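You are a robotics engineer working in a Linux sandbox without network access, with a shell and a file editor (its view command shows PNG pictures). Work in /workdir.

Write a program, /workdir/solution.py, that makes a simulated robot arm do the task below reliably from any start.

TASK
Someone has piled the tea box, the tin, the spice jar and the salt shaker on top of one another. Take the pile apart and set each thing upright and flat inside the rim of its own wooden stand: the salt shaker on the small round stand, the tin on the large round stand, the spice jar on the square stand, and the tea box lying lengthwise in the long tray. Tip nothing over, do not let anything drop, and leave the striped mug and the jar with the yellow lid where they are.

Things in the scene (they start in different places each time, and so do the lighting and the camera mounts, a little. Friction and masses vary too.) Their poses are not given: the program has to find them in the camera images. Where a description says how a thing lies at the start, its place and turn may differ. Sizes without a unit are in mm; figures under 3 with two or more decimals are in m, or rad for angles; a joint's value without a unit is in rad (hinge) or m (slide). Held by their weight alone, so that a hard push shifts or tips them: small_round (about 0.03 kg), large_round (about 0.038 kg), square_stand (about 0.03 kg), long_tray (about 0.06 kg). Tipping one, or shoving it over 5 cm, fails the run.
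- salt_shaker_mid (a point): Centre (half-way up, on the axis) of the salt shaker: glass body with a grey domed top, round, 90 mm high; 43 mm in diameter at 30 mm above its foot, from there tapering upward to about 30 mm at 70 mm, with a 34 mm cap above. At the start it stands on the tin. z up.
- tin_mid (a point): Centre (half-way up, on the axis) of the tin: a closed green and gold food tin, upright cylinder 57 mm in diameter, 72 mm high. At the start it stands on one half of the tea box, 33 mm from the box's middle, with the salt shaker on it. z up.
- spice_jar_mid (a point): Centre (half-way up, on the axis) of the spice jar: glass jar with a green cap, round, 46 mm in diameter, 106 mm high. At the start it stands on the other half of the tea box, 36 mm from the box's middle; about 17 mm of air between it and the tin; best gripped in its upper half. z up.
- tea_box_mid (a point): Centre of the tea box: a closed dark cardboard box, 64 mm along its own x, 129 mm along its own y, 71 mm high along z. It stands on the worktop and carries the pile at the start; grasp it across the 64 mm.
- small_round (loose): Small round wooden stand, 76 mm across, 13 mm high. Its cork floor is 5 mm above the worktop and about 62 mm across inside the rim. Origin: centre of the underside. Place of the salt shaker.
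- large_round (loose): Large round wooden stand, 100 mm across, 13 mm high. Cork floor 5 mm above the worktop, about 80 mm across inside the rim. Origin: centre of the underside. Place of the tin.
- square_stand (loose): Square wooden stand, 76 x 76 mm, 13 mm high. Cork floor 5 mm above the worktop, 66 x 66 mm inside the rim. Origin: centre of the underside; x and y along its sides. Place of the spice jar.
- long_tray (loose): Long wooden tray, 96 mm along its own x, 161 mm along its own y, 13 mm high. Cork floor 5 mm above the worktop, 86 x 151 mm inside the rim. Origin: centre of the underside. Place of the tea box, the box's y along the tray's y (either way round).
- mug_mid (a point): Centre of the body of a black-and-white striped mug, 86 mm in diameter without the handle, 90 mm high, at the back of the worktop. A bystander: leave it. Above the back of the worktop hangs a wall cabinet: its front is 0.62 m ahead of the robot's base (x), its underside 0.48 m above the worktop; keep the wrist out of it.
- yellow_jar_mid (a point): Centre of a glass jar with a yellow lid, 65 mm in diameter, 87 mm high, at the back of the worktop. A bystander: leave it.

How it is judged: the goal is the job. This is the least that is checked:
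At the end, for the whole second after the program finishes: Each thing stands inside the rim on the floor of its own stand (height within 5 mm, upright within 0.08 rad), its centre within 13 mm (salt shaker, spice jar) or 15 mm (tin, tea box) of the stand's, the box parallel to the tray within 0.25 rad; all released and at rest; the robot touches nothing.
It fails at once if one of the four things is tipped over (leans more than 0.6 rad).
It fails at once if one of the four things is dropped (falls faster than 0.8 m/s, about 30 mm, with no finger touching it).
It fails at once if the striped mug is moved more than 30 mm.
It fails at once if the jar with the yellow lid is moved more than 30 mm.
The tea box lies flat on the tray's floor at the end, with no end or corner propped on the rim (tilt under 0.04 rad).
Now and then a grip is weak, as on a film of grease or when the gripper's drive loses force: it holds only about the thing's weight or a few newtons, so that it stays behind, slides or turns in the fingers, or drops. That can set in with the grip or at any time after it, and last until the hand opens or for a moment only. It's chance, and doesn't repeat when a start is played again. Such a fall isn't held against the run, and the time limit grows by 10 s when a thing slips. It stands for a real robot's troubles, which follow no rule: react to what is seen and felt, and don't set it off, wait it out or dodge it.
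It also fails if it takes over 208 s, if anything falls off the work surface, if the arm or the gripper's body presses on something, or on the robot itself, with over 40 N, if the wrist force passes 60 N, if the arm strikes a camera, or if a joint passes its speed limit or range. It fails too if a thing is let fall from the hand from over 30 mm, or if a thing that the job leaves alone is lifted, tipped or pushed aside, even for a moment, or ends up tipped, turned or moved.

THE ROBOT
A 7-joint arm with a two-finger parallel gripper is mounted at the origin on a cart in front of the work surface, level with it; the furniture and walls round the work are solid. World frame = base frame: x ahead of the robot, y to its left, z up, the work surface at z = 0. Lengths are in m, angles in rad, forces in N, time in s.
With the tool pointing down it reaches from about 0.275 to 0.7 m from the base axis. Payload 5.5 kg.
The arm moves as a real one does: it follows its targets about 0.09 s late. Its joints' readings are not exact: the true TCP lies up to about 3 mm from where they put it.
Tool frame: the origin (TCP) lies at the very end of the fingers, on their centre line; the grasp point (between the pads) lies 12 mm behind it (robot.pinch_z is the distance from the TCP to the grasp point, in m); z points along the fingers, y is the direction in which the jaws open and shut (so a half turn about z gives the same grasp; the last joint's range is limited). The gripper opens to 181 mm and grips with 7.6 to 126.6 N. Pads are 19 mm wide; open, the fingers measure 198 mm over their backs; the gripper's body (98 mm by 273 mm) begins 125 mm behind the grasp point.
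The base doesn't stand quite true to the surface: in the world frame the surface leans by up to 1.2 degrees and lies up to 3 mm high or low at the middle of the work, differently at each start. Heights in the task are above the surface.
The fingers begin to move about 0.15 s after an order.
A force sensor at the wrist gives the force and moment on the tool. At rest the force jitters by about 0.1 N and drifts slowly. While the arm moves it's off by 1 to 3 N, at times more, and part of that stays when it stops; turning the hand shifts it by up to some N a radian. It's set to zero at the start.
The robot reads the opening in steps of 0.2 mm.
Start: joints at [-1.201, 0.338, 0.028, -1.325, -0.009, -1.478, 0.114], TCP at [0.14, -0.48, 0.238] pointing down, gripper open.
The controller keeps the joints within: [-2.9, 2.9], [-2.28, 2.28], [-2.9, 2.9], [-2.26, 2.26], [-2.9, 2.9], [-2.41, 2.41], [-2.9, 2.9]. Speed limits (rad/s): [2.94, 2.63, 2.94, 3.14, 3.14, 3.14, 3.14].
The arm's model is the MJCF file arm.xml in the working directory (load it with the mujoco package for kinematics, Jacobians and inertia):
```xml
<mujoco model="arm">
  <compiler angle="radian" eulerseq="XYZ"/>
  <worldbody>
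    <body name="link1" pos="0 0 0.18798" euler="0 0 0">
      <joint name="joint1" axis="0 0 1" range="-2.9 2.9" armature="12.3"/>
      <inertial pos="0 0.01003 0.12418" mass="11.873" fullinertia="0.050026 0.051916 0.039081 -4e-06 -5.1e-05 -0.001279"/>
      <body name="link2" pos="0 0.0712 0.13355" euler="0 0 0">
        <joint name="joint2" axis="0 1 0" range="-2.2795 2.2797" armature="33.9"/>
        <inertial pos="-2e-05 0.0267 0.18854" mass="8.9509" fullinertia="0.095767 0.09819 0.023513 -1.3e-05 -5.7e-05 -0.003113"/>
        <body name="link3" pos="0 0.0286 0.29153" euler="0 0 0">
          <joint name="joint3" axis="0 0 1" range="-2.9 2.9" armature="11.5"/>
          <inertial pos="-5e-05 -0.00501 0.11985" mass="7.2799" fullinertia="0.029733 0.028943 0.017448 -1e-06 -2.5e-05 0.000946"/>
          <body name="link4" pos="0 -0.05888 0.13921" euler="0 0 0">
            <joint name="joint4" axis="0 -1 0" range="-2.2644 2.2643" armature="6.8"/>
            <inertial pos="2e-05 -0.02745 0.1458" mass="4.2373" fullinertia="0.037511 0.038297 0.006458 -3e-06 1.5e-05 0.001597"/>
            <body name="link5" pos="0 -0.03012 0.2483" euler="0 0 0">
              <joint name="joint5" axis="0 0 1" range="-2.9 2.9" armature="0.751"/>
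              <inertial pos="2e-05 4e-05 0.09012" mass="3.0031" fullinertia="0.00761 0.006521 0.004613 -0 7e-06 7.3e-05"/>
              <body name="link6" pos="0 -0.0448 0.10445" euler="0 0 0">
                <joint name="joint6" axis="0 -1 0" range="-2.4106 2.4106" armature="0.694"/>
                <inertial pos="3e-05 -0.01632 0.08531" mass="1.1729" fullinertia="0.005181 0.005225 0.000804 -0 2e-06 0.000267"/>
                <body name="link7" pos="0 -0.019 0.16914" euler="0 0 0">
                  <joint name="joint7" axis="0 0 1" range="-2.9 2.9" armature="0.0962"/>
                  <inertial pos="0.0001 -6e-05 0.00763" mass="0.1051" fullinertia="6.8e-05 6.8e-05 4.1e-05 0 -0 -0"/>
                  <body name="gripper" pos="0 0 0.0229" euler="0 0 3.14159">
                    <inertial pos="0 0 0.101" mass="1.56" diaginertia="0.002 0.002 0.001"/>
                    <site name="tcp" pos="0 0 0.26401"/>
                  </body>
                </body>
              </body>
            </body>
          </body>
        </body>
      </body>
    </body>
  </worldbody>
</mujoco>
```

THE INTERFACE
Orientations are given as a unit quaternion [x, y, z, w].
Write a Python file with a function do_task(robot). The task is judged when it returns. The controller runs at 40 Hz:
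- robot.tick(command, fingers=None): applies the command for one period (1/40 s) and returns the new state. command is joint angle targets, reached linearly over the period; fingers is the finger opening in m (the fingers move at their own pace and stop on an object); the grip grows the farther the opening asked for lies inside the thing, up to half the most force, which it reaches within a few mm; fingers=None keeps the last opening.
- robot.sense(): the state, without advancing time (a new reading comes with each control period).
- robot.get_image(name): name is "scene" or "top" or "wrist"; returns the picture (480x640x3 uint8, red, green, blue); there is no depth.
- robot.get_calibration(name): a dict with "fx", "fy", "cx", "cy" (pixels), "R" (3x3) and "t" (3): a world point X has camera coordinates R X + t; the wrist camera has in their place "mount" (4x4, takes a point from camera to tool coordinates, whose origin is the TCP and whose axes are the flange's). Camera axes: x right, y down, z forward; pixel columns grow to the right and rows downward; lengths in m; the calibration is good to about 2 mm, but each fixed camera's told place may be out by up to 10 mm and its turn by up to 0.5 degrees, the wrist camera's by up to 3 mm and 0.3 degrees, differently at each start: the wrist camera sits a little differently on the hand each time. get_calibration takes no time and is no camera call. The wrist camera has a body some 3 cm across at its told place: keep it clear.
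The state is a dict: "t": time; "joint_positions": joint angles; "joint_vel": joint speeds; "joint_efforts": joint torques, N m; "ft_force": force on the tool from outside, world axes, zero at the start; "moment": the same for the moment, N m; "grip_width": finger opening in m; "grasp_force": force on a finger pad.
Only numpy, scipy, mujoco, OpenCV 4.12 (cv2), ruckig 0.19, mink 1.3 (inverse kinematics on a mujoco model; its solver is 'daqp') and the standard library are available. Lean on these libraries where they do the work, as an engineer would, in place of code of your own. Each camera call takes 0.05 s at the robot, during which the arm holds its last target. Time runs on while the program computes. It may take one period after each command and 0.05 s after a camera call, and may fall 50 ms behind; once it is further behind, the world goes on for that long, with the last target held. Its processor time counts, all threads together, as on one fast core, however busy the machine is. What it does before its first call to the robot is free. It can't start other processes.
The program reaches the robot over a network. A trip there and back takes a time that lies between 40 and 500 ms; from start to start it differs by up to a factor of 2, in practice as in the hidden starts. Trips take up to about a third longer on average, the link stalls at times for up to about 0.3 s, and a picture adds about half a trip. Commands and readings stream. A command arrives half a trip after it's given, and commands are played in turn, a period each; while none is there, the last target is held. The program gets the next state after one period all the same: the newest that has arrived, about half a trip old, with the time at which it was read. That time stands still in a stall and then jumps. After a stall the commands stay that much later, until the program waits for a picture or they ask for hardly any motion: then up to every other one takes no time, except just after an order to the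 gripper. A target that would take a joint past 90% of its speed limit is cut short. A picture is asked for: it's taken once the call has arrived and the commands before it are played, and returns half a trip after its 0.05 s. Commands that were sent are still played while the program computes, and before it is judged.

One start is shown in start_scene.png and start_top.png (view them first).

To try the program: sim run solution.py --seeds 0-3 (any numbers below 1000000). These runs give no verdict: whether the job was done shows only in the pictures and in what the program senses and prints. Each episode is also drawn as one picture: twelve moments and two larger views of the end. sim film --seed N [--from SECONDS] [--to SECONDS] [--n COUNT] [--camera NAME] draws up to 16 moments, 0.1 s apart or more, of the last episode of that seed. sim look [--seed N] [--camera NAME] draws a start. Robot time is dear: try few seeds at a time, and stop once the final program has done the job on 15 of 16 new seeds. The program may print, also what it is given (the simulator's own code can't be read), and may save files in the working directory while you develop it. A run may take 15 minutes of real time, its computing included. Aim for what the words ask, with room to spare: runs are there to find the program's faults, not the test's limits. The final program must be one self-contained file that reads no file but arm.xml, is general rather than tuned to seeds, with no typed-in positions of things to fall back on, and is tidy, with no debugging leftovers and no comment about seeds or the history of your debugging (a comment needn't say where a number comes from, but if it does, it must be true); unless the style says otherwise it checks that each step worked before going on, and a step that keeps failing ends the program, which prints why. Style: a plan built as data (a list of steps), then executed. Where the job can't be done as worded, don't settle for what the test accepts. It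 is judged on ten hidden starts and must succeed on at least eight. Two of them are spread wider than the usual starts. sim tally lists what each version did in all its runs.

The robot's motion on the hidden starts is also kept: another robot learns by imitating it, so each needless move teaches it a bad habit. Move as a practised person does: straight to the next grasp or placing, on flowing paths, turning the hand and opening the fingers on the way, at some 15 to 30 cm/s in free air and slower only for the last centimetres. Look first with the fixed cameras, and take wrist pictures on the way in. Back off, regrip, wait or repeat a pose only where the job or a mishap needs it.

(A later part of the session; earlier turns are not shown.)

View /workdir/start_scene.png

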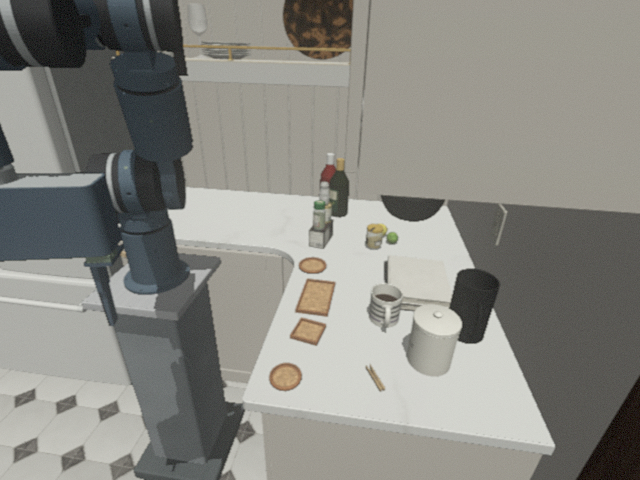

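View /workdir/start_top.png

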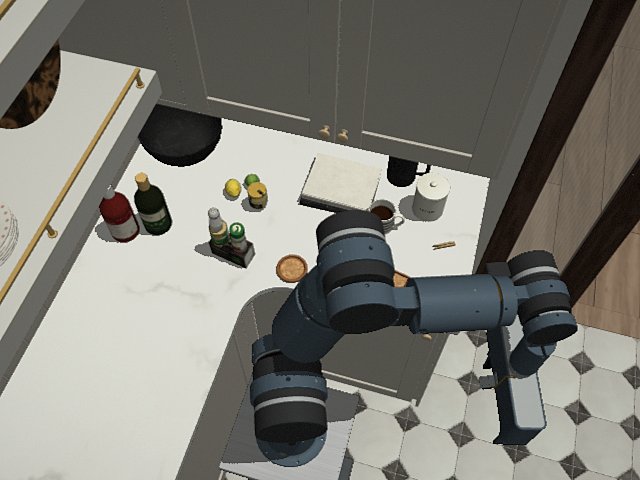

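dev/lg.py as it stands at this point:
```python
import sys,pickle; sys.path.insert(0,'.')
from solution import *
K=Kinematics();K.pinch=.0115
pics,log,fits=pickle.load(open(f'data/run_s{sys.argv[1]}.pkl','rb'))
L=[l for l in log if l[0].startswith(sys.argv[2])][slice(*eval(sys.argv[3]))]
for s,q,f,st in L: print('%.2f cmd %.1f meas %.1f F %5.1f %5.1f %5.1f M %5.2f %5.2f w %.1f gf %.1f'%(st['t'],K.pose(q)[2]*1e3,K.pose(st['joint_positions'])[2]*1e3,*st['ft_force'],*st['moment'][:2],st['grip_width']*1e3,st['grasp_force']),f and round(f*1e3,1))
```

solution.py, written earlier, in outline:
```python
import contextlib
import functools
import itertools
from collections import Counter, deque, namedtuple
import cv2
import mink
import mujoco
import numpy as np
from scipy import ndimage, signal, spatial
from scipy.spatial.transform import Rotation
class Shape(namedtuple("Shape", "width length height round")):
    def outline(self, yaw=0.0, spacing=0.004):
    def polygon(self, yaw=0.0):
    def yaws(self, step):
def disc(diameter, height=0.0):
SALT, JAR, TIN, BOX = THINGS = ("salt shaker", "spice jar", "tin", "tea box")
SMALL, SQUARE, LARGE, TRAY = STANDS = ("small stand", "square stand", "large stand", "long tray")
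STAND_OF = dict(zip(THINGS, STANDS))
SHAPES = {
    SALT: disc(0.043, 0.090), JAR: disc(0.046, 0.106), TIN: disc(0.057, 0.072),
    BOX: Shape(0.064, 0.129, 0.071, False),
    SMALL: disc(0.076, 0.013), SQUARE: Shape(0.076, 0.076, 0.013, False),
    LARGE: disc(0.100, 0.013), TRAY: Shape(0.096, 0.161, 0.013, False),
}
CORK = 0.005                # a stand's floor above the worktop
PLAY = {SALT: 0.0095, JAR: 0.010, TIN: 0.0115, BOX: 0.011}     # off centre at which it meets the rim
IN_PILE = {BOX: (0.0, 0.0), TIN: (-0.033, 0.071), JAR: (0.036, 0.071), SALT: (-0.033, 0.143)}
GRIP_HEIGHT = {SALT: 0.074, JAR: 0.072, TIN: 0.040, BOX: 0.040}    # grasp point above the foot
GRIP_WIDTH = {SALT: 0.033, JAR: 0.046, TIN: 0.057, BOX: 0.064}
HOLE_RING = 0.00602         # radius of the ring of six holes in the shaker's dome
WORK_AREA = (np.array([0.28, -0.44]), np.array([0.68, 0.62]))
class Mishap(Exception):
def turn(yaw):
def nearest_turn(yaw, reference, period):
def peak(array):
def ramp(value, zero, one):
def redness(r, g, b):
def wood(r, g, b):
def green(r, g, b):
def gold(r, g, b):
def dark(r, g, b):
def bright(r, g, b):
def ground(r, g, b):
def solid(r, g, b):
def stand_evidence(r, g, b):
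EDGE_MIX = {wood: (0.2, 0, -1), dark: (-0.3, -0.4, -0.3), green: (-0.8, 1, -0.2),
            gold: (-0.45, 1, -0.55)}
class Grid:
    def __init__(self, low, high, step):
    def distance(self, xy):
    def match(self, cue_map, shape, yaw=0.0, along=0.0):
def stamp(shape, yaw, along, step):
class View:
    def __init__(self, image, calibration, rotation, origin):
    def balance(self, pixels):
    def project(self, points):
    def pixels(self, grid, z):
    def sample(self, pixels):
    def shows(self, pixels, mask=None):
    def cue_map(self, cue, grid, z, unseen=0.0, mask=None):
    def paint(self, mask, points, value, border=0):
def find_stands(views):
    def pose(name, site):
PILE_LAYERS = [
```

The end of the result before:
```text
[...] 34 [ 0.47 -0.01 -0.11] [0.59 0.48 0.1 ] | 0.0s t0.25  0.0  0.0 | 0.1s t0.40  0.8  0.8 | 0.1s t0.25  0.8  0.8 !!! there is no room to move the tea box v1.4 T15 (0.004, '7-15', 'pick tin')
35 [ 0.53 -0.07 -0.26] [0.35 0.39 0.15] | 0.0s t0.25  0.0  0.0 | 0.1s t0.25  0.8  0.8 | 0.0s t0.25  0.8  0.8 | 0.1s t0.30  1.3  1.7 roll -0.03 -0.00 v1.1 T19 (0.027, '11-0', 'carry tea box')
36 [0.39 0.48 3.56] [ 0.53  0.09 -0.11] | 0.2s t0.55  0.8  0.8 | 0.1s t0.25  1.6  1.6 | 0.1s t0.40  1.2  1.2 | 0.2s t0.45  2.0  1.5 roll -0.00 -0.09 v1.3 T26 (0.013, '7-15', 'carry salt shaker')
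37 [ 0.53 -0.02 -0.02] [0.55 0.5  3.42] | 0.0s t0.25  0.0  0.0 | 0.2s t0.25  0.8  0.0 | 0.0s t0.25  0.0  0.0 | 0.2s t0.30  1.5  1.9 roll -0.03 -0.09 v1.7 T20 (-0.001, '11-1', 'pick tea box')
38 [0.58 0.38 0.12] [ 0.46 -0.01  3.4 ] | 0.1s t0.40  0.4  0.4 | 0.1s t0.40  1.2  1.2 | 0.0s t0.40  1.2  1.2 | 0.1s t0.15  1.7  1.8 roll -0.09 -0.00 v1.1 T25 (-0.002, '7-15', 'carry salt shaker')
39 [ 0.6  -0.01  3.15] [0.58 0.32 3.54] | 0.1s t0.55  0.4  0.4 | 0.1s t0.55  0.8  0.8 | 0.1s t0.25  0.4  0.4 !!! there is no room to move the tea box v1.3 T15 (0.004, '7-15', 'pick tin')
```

```bash
cd /workdir && cat > dev/t5.py <<'E'
import sys; sys.path.insert(0,'.')
from solution import *
np.set_printoptions(precision=2,suppress=True,linewidth=200)
K=Kinematics(); K.pinch=.0115; K.furnish({},0.086)
K.extra_room[7]=-1
for x,y in [(0.57,0),(0.6,0),(0.57,.4),(0.6,.4),(.59,.48)]:
  for byaw in (-.4,0,.4):
    print('x',x,'y',y,'yaw',byaw)
    for side in (-1,1):
      rows=[]
      for tilt in (0,.15,.3,.45,.6,.75,.9):
        row=''
        for roll in (0,.03,.06,.09,.12,.16):
            p=np.array([x,y,.04,byaw+side*np.pi/2,tilt,-side*roll])
            r,_=K.room([raised(p,.06),p],K.guess(p),-9)
            row+='%4d'%max(-99,r*1e3)
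        rows.append(row)
      print('  ',side,' |'.join(rows))
E
python dev/t5.py
```

```text
x 0.57 y 0 yaw -0.4
   -1  -38 -27 -15  -3   7  12 | -59 -55 -44 -32 -20  -4 | -74 -63 -51 -40 -29 -13 | -94 -88 -77 -66 -55 -40 | -62 -62 -61 -60 -59 -54 | -58 -51 -48 -44 -40 -34 | -62 -59 -56 -53 -50 -46
   1  -38 -27 -15  -3   7  12 | -21  -8   5  12  12  12 | -20  -8   3  12  12  12 |  -5   4  12  12  12  12 |   6  12  12  12  12  12 |  12  12  12  12  12  12 |  12  12  12  12  12  12
x 0.57 y 0 yaw 0
   -1  -38 -25 -12   0  12  12 | -42 -29 -16  -3   9  12 | -24 -12  -1   5  12  12 | -24 -12   0  12  12  12 | -19  -8   2  12  12  12 |   6  12  12  12  12  12 |  12  12  12  12  12  12
   1  -38 -25 -12   0  12  12 | -47 -35 -23 -10   1  12 | -54 -43 -32 -24 -19  -9 | -70 -60 -50 -40 -31 -18 | -75 -66 -57 -48 -38 -26 | -82 -75 -67 -58 -50 -39 | -39 -39 -37 -33 -28 -20
x 0.57 y 0 yaw 0.4
   -1  -38 -26 -13   0  12  12 | -17  -4   7  12  12  12 |   9  12  12  12  12  12 |  12  12  12  12  12  12 |  12  12  12  12  12  12 |  12  12  12  12  12  12 |  12  12  12  12   4 -18
   1  -38 -26 -13   0  12  12 | -70 -60 -50 -41 -32 -20 | -91 -85 -78 -69 -60 -49 | -99 -99 -99 -99 -91 -80 | -99 -99 -99 -99 -99 -99 | -80 -80 -79 -79 -78 -77 | -62 -59 -56 -53 -50 -46
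x 0.6 y 0 yaw -0.4
   -1  -61 -57 -45 -33 -21  -9 | -77 -66 -59 -59 -49 -33 | -99 -93 -81 -70 -58 -43 | -94 -94 -93 -92 -85 -70 | -76 -71 -66 -61 -60 -57 | -88 -84 -80 -74 -70 -64 | -99 -99 -99 -85 -80 -76
   1  -61 -57 -45 -33 -21  -6 | -50 -36 -23  -9   3  12 | -39 -35 -24 -12   0  12 | -31 -21 -11  -1   7  12 | -18 -10  -1   7  12  12 |  -6   1   9  12  12  12 |  12  12  12  12  12  12
x 0.6 y 0 yaw 0
   -1  -61 -55 -42 -29 -15   1 | -60 -58 -45 -33 -20  -2 | -53 -41 -29 -16  -4   5 | -54 -42 -30 -18  -6   2 | -47 -37 -26 -15  -4   0 | -12 -10  -9  -7  -6  -4 | -11 -10  -9  -9  -8  -7
   1  -61 -55 -42 -29 -15   1 | -76 -63 -51 -39 -27 -11 | -81 -70 -59 -48 -37 -23 | -90 -80 -76 -66 -57 -44 | -99 -92 -83 -73 -64 -52 | -84 -84 -84 -83 -76 -65 | -42 -42 -41 -41 -40 -36
x 0.6 y 0 yaw 0.4
   -1  -61 -55 -43 -30 -17  -1 | -46 -34 -22 -10   2  12 | -12  -8   2  12  12  12 |   9  12  12  12  12  12 |  12  12  12  12  12  12 |  12  12  12  12  12  12 |  12  12  12  12  12   0
   1  -61 -55 -43 -30 -17  -9 | -82 -72 -76 -69 -60 -47 | -99 -99 -99 -91 -87 -75 | -99 -99 -99 -99 -99 -99 | -99 -99 -99 -99 -99 -99 | -88 -84 -83 -82 -82 -80 | -99 -99 -99 -99 -88 -76
x 0.57 y 0.4 yaw -0.4
   -1  -41 -37 -33 -29 -25 -19 | -77 -36 -30 -29 -28 -27 | -99 -99 -99 -99 -99 -99 | -99 -99 -99 -99 -99 -99 | -99 -99 -99 -99 -99 -99 | -99 -99 -99 -99 -99 -99 | -99 -99 -99 -99 -99 -99
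   1  -41 -37 -33 -29 -25 -19 |   1   3   0  -1  -1   0 |  12  12  12  12  12  12 |  12  12  12  12  12   3 |  12  12  12  12   0 -17 |  12  12  12  12  12  12 |  12  12  12  12  12  12
x 0.57 y 0.4 yaw 0
   -1  -41 -38 -35 -31 -26 -19 | -31 -29 -28 -26 -24 -20 | -99 -99 -98 -25 -24 -22 | -99 -99 -99 -99 -99 -99 | -99 -99 -99 -99 -99 -99 | -99 -99 -99 -99 -99 -99 | -99 -99 -99 -99 -99 -99
   1  -41 -38 -35 -31 -26 -19 | -24 -11   2  12  12  12 | -24 -11   1  12  12  12 | -22 -10   1  12  12  12 | -25 -16  -6  -1   6  12 | -45 -37 -30 -22 -15  -5 | -43 -40 -36 -31 -26 -18
x 0.57 y 0.4 yaw 0.4
   -1  -41 -38 -33 -28 -21 -13 | -28 -26 -24 -20 -17 -10 | -27 -27 -27 -25 -23 -19 | -31 -14 -13 -12 -11  -9 | -99 -99 -47 -46 -44 -42 | -99 -99 -99 -99 -99 -71 | -99 -99 -99 -99 -99 -99
   1  -41 -38 -33 -28 -21 -13 | -50 -38 -26 -13  -1  11 | -75 -63 -51 -40 -28 -12 | -97 -86 -75 -64 -52 -37 | -99 -99 -91 -82 -72 -59 | -90 -90 -90 -89 -88 -87 | -62 -59 -56 -53 -50 -46
x 0.6 y 0.4 yaw -0.4
   -1  -53 -41 -34 -30 -26 -20 | -99 -99 -99 -99 -51 -27 | -99 -99 -99 -99 -99 -99 | -99 -99 -99 -99 -99 -99 | -99 -99 -99 -99 -99 -99 | -99 -99 -99 -99 -99 -99 | -99 -99 -99 -99 -99 -99
   1  -53 -41 -34 -30 -26 -20 | -28 -16  -3  -2  -4  -3 |  -3   5   9  12  12  12 |   9  12  12  12  12  12 |  12  12  12  12  11  -5 |  12  12  12  12  12  12 |  12  12  12  12  12  12
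x 0.6 y 0.4 yaw 0
   -1  -53 -40 -35 -31 -27 -20 | -99 -44 -28 -26 -24 -20 | -99 -99 -99 -99 -99 -22 | -99 -99 -99 -99 -99 -99 | -99 -99 -99 -99 -99 -99 | -99 -99 -99 -99 -99 -99 | -99 -99 -99 -99 -99 -99
   1  -53 -40 -35 -31 -27 -20 | -54 -41 -28 -14  -1   7 | -54 -41 -28 -16  -3   5 | -52 -40 -28 -16  -4   2 | -50 -41 -32 -23 -14  -7 | -70 -62 -55 -47 -40 -30 | -48 -48 -47 -45 -41 -36
x 0.6 y 0.4 yaw 0.4
   -1  -53 -41 -35 -29 -23 -15 | -28 -26 -24 -21 -17 -11 | -54 -27 -27 -25 -23 -19 | -99 -75 -18  -3  -1   0 | -99 -99 -99 -99 -36 -35 | -99 -99 -99 -99 -99 -99 | -99 -99 -99 -99 -99 -99
   1  -53 -41 -35 -29 -23 -15 | -79 -68 -56 -43 -31 -18 | -99 -93 -81 -70 -58 -42 | -99 -99 -99 -94 -83 -68 | -99 -99 -99 -99 -99 -88 | -91 -91 -91 -90 -89 -88 | -92 -89 -86 -83 -80 -76
x 0.59 y 0.48 yaw -0.4
   -1  -99 -99 -49 -38 -38 -37 | -99 -99 -99 -99 -99 -99 | -99 -99 -99 -99 -99 -99 | -99 -99 -99 -99 -99 -99 | -99 -99 -99 -99 -99 -99 | -99 -99 -99 -99 -99 -99 | -99 -99 -99 -99 -99 -99
   1  -99 -99 -49 -38 -38 -37 | -45 -41 -36 -32 -28 -22 |  -8 -10 -12 -13 -11  -6 |  12  12  12  12  12  12 |  12  12  12   7  -5 -24 |  12  12  12   8  -1 -13 |  12  12  12  12  12  12
x 0.59 y 0.48 yaw 0
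   -1  -99 -64 -39 -37 -35 -32 | -99 -99 -99 -99 -99 -59 | -99 -99 -99 -99 -99 -99 | -99 -99 -99 -99 -99 -99 | -99 -99 -99 -99 -99 -99 | -99 -99 -99 -99 -99 -99 | -99 -99 -99 -99 -99 -99
   1  -99 -64 -39 -37 -35 -32 | -52 -49 -46 -42 -37 -31 | -44 -31 -18  -6   1   3 | -43 -31 -19  -7   4  12 | -34 -23 -13  -2   6   9 | -46 -38 -31 -23 -16  -6 | -49 -47 -44 -40 -36 -29
x 0.59 y 0.48 yaw 0.4
   -1  -99 -49 -39 -37 -35 -31 | -99 -99 -99 -38 -37 -35 | -99 -99 -99 -99 -99 -42 | -99 -99 -99 -99 -99 -99 | -99 -99 -99 -99 -99 -99 | -99 -99 -99 -99 -99 -99 | -99 -99 -99 -99 -99 -99
   1  -99 -49 -39 -37 -35 -31 | -69 -57 -53 -50 -44 -37 | -95 -83 -71 -59 -48 -33 | -99 -99 -97 -86 -73 -59 | -99 -99 -99 -96 -87 -75 | -92 -92 -92 -91 -90 -89 | -82 -79 -77 -74 -70 -66
```

```bash
cd /workdir && cat > dev/t6.py <<'E'
import sys,pickle; sys.path.insert(0,'.')
from solution import *
np.set_printoptions(precision=2,suppress=True,linewidth=200)
K=Kinematics();K.pinch=.0115
for s in (2,3,5,20):
    pics,log,fits=pickle.load(open(f'data/run_s{s}.pkl','rb'))
    for ip,names,b,a,ag in fits:
        if b[2]!=BOX: continue
        c,im,cal,st,step,n=pics[ip]; now=K.pose(st['joint_positions'])
        pk=[K.pose(p[3]['joint_positions']) for p in pics if p[4]=='pick tea box'][0]
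        for mode in ('aligned','locked'):
            W=World(); W.mean,W.cov,W.held,W.hand=b[0].copy(),b[1].copy(),b[2],b[3]
            if mode=='locked':
                H=Rotation.from_euler('ZX',[now[3],now[5]-pk[5]]).as_matrix()
                W.mean[W.index[BOX][:3]]=now[:3]+H@W.hand.T@(W[BOX][:3]-now[:3]); W.hand=H
            p0=W[BOX].copy()
            v=WristView(im,cal,K.tool(st['joint_positions']),st['grip_width'],W); g=v.fit(names)
            print(s,step,mode,'roll pick %.2f now %.2f'%(pk[5],now[5]),'moved',W.hand.T@(W[BOX]-p0)[:3]*1e3,'slip',W['slip']*[1e3,1],'ag %.2f'%g[BOX],'w %.1f'%(st['grip_width']*1e3))
E
python dev/t6.py; python dev/lg.py 2 'place tea' '-25,None'; python dev/lg.py 20 'place tea' '-20,None'
```

```text
2 align tea box aligned roll pick -0.09 now -0.00 moved [-0.   -0.19 -0.06] slip [ 0.1  -0.02] ag 0.32 w 66.0
2 align tea box locked roll pick -0.09 now -0.00 moved [ 0.01  1.38 -0.14] slip [ 0.4  -0.02] ag 0.32 w 66.0
2 place tea box aligned roll pick -0.09 now -0.00 moved [0.01 0.65 0.03] slip [ 2.53 -0.01] ag 0.28 w 65.2
2 place tea box locked roll pick -0.09 now -0.00 moved [ 0.    2.34 -0.14] slip [ 0.42 -0.06] ag 0.26 w 65.2
3 align tea box aligned roll pick 0.09 now -0.00 moved [ 0.69  0.63 -0.01] slip [-0.25  0.03] ag 0.52 w 65.3
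3 align tea box locked roll pick 0.09 now -0.00 moved [ 0.44 -0.94 -0.1 ] slip [0.86 0.01] ag 0.52 w 65.3
3 place tea box aligned roll pick 0.09 now -0.00 moved [ 0.39  1.23 -0.1 ] slip [1.84 0.04] ag 0.50 w 65.5
3 place tea box locked roll pick 0.09 now -0.00 moved [ 0.21 -0.79 -0.09] slip [2.22 0.02] ag 0.52 w 65.5
5 align tea box aligned roll pick 0.03 now 0.00 moved [ 0.37  0.37 -0.11] slip [-0.13  0.03] ag 0.49 w 64.1
5 align tea box locked roll pick 0.03 now 0.00 moved [ 0.31 -0.14 -0.12] slip [0.15 0.03] ag 0.49 w 64.1
5 place tea box aligned roll pick 0.03 now -0.00 moved [-0.2   0.92 -0.11] slip [ 3.29 -0.03] ag 0.45 w 64.4
5 place tea box locked roll pick 0.03 now -0.00 moved [-0.17  0.28 -0.1 ] slip [ 3.36 -0.03] ag 0.47 w 64.4
20 align tea box aligned roll pick 0.00 now -0.09 moved [-0.18  0.57  0.04] slip [ 4.78 -0.03] ag 0.41 w 63.8
20 align tea box locked roll pick 0.00 now -0.09 moved [-0.18  0.56  0.04] slip [ 4.79 -0.03] ag 0.41 w 63.8
20 place tea box aligned roll pick 0.00 now -0.09 moved [0.61 0.76 0.07] slip [0.08 0.01] ag 0.49 w 64.2
20 place tea box locked roll pick 0.00 now -0.09 moved [0.5  0.78 0.07] slip [0.36 0.02] ag 0.49 w 64.2
37.28 cmd 62.7 meas 89.6 F   1.1  -4.0  -2.8 M -0.30  0.03 w 66.0 gf 61.7 None
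37.31 cmd 60.5 meas 88.4 F   0.8  -1.9  -3.0 M -0.29  0.01 w 66.0 gf 61.7 None
37.33 cmd 58.4 meas 87.2 F   1.0  -0.7  -2.3 M -0.20 -0.01 w 66.0 gf 61.7 None
37.36 cmd 56.5 meas 85.9 F  -0.1   1.0  -1.4 M -0.15 -0.06 w 66.0 gf 61.7 None
37.38 cmd 54.7 meas 84.9 F  -1.6   2.4  -2.3 M -0.06 -0.05 w 66.0 gf 61.7 64.2
37.40 cmd 53.0 meas 83.3 F  -0.7   1.3  -2.8 M  0.05 -0.03 w 66.0 gf 61.7 None
37.42 cmd 51.5 meas 81.6 F  -1.6   1.7  -2.1 M  0.13 -0.06 w 66.0 gf 61.7 None
37.45 cmd 50.1 meas 79.6 F  -2.2   3.1  -4.1 M  0.49  0.02 w 66.0 gf 61.7 None
37.48 cmd 48.9 meas 77.7 F  -1.0   4.4  -4.3 M  0.61  0.06 w 66.0 gf 61.7 None
37.52 cmd 47.8 meas 75.2 F  -1.2   2.0  -3.6 M  0.21  0.08 w 66.0 gf 61.7 None
37.54 cmd 46.9 meas 74.1 F  -1.6  -0.6  -3.3 M -0.05  0.09 w 66.0 gf 61.7 None
37.57 cmd 46.1 meas 73.1 F  -1.1  -1.8  -3.0 M -0.13  0.08 w 66.0 gf 61.7 None
37.59 cmd 45.4 meas 72.1 F  -0.3  -1.1  -2.0 M -0.04  0.07 w 66.0 gf 61.7 None
37.59 cmd 44.8 meas 72.1 F  -0.3  -1.1  -2.0 M -0.04  0.07 w 66.0 gf 61.7 None
37.59 cmd 44.3 meas 72.1 F  -0.3  -1.1  -2.0 M -0.04  0.07 w 66.0 gf 61.7 None
37.59 cmd 43.9 meas 72.1 F  -0.3  -1.1  -2.0 M -0.04  0.07 w 66.0 gf 61.7 None
37.59 cmd 43.6 meas 72.1 F  -0.3  -1.1  -2.0 M -0.04  0.07 w 66.0 gf 61.7 None
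37.59 cmd 43.4 meas 72.1 F  -0.3  -1.1  -2.0 M -0.04  0.07 w 66.0 gf 61.7 None
37.59 cmd 43.2 meas 72.1 F  -0.3  -1.1  -2.0 M -0.04  0.07 w 66.0 gf 61.7 None
37.59 cmd 43.1 meas 72.1 F  -0.3  -1.1  -2.0 M -0.04  0.07 w 66.0 gf 61.7 None
37.59 cmd 43.1 meas 72.1 F  -0.3  -1.1  -2.0 M -0.04  0.07 w 66.0 gf 61.7 None
37.81 cmd 43.1 meas 57.8 F   1.4   1.7  -2.9 M  0.14 -0.15 w 66.0 gf 61.7 None
37.83 cmd 43.0 meas 55.9 F   1.6   1.0  -2.6 M  0.13 -0.13 w 66.0 gf 61.7 None
37.86 cmd 43.0 meas 54.1 F   0.3   0.0  -2.9 M  0.06 -0.07 w 66.0 gf 61.7 None
38.53 cmd 43.0 meas 44.7 F  -6.5   0.4  22.3 M  0.08  1.21 w 65.2 gf 42.8 86.0
39.09 cmd 54.2 meas 91.6 F  -2.2  -0.1  -2.6 M -0.55  0.46 w 63.8 gf 63.1 None
39.12 cmd 52.7 meas 91.3 F  -1.1  -0.4  -0.9 M -0.58  0.22 w 63.8 gf 63.1 None
39.13 cmd 51.2 meas 90.9 F  -0.5  -1.2  -0.7 M -0.60  0.14 w 63.8 gf 63.1 None
39.16 cmd 50.0 meas 89.7 F   0.7  -1.5  -0.0 M -0.66  0.02 w 63.8 gf 63.1 None
39.18 cmd 48.9 meas 88.0 F   1.2  -1.8  -0.4 M -0.68  0.01 w 63.8 gf 63.1 None
39.21 cmd 47.9 meas 85.7 F   0.6  -1.1  -0.4 M -0.65  0.05 w 63.8 gf 63.1 None
39.23 cmd 47.0 meas 82.9 F   1.0  -1.9  -1.0 M -0.66  0.11 w 63.8 gf 63.1 None
39.26 cmd 46.3 meas 79.8 F  -0.4  -1.6  -0.7 M -0.65  0.18 w 63.8 gf 63.1 None
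39.28 cmd 45.6 meas 76.5 F  -1.2  -1.0  -1.6 M -0.65  0.23 w 63.8 gf 63.1 None
39.32 cmd 45.1 meas 72.0 F  -0.5  -0.5  -2.2 M -0.67  0.26 w 63.8 gf 63.1 None
39.34 cmd 44.7 meas 68.7 F  -1.0  -1.4  -3.1 M -0.65  0.27 w 63.8 gf 63.1 None
39.37 cmd 44.3 meas 65.5 F  -0.6  -1.6  -3.5 M -0.67  0.29 w 63.8 gf 63.1 None
39.38 cmd 44.1 meas 63.5 F  -0.5  -1.6  -3.0 M -0.67  0.27 w 63.8 gf 63.1 None
39.41 cmd 43.9 meas 60.7 F  -0.4  -1.4  -2.0 M -0.68  0.26 w 63.8 gf 63.1 None
39.43 cmd 43.8 meas 58.2 F  -0.6  -0.8  -2.6 M -0.68  0.25 w 63.8 gf 63.1 None
39.46 cmd 43.8 meas 56.0 F  -0.4  -1.2  -2.7 M -0.67  0.26 w 63.8 gf 63.1 None
39.48 cmd 43.7 meas 54.0 F  -0.5  -0.5  -3.5 M -0.67  0.23 w 63.8 gf 63.1 None
39.51 cmd 43.7 meas 52.3 F   0.6  -0.7  -2.6 M -0.67  0.24 w 63.8 gf 63.1 None
39.54 cmd 43.7 meas 50.3 F   0.6  -0.9  -2.4 M -0.68  0.22 w 63.8 gf 63.1 None
39.97 cmd 43.7 meas 45.0 F  -1.8   0.4  21.9 M  1.52  0.77 w 64.2 gf 13.4 86.0
```

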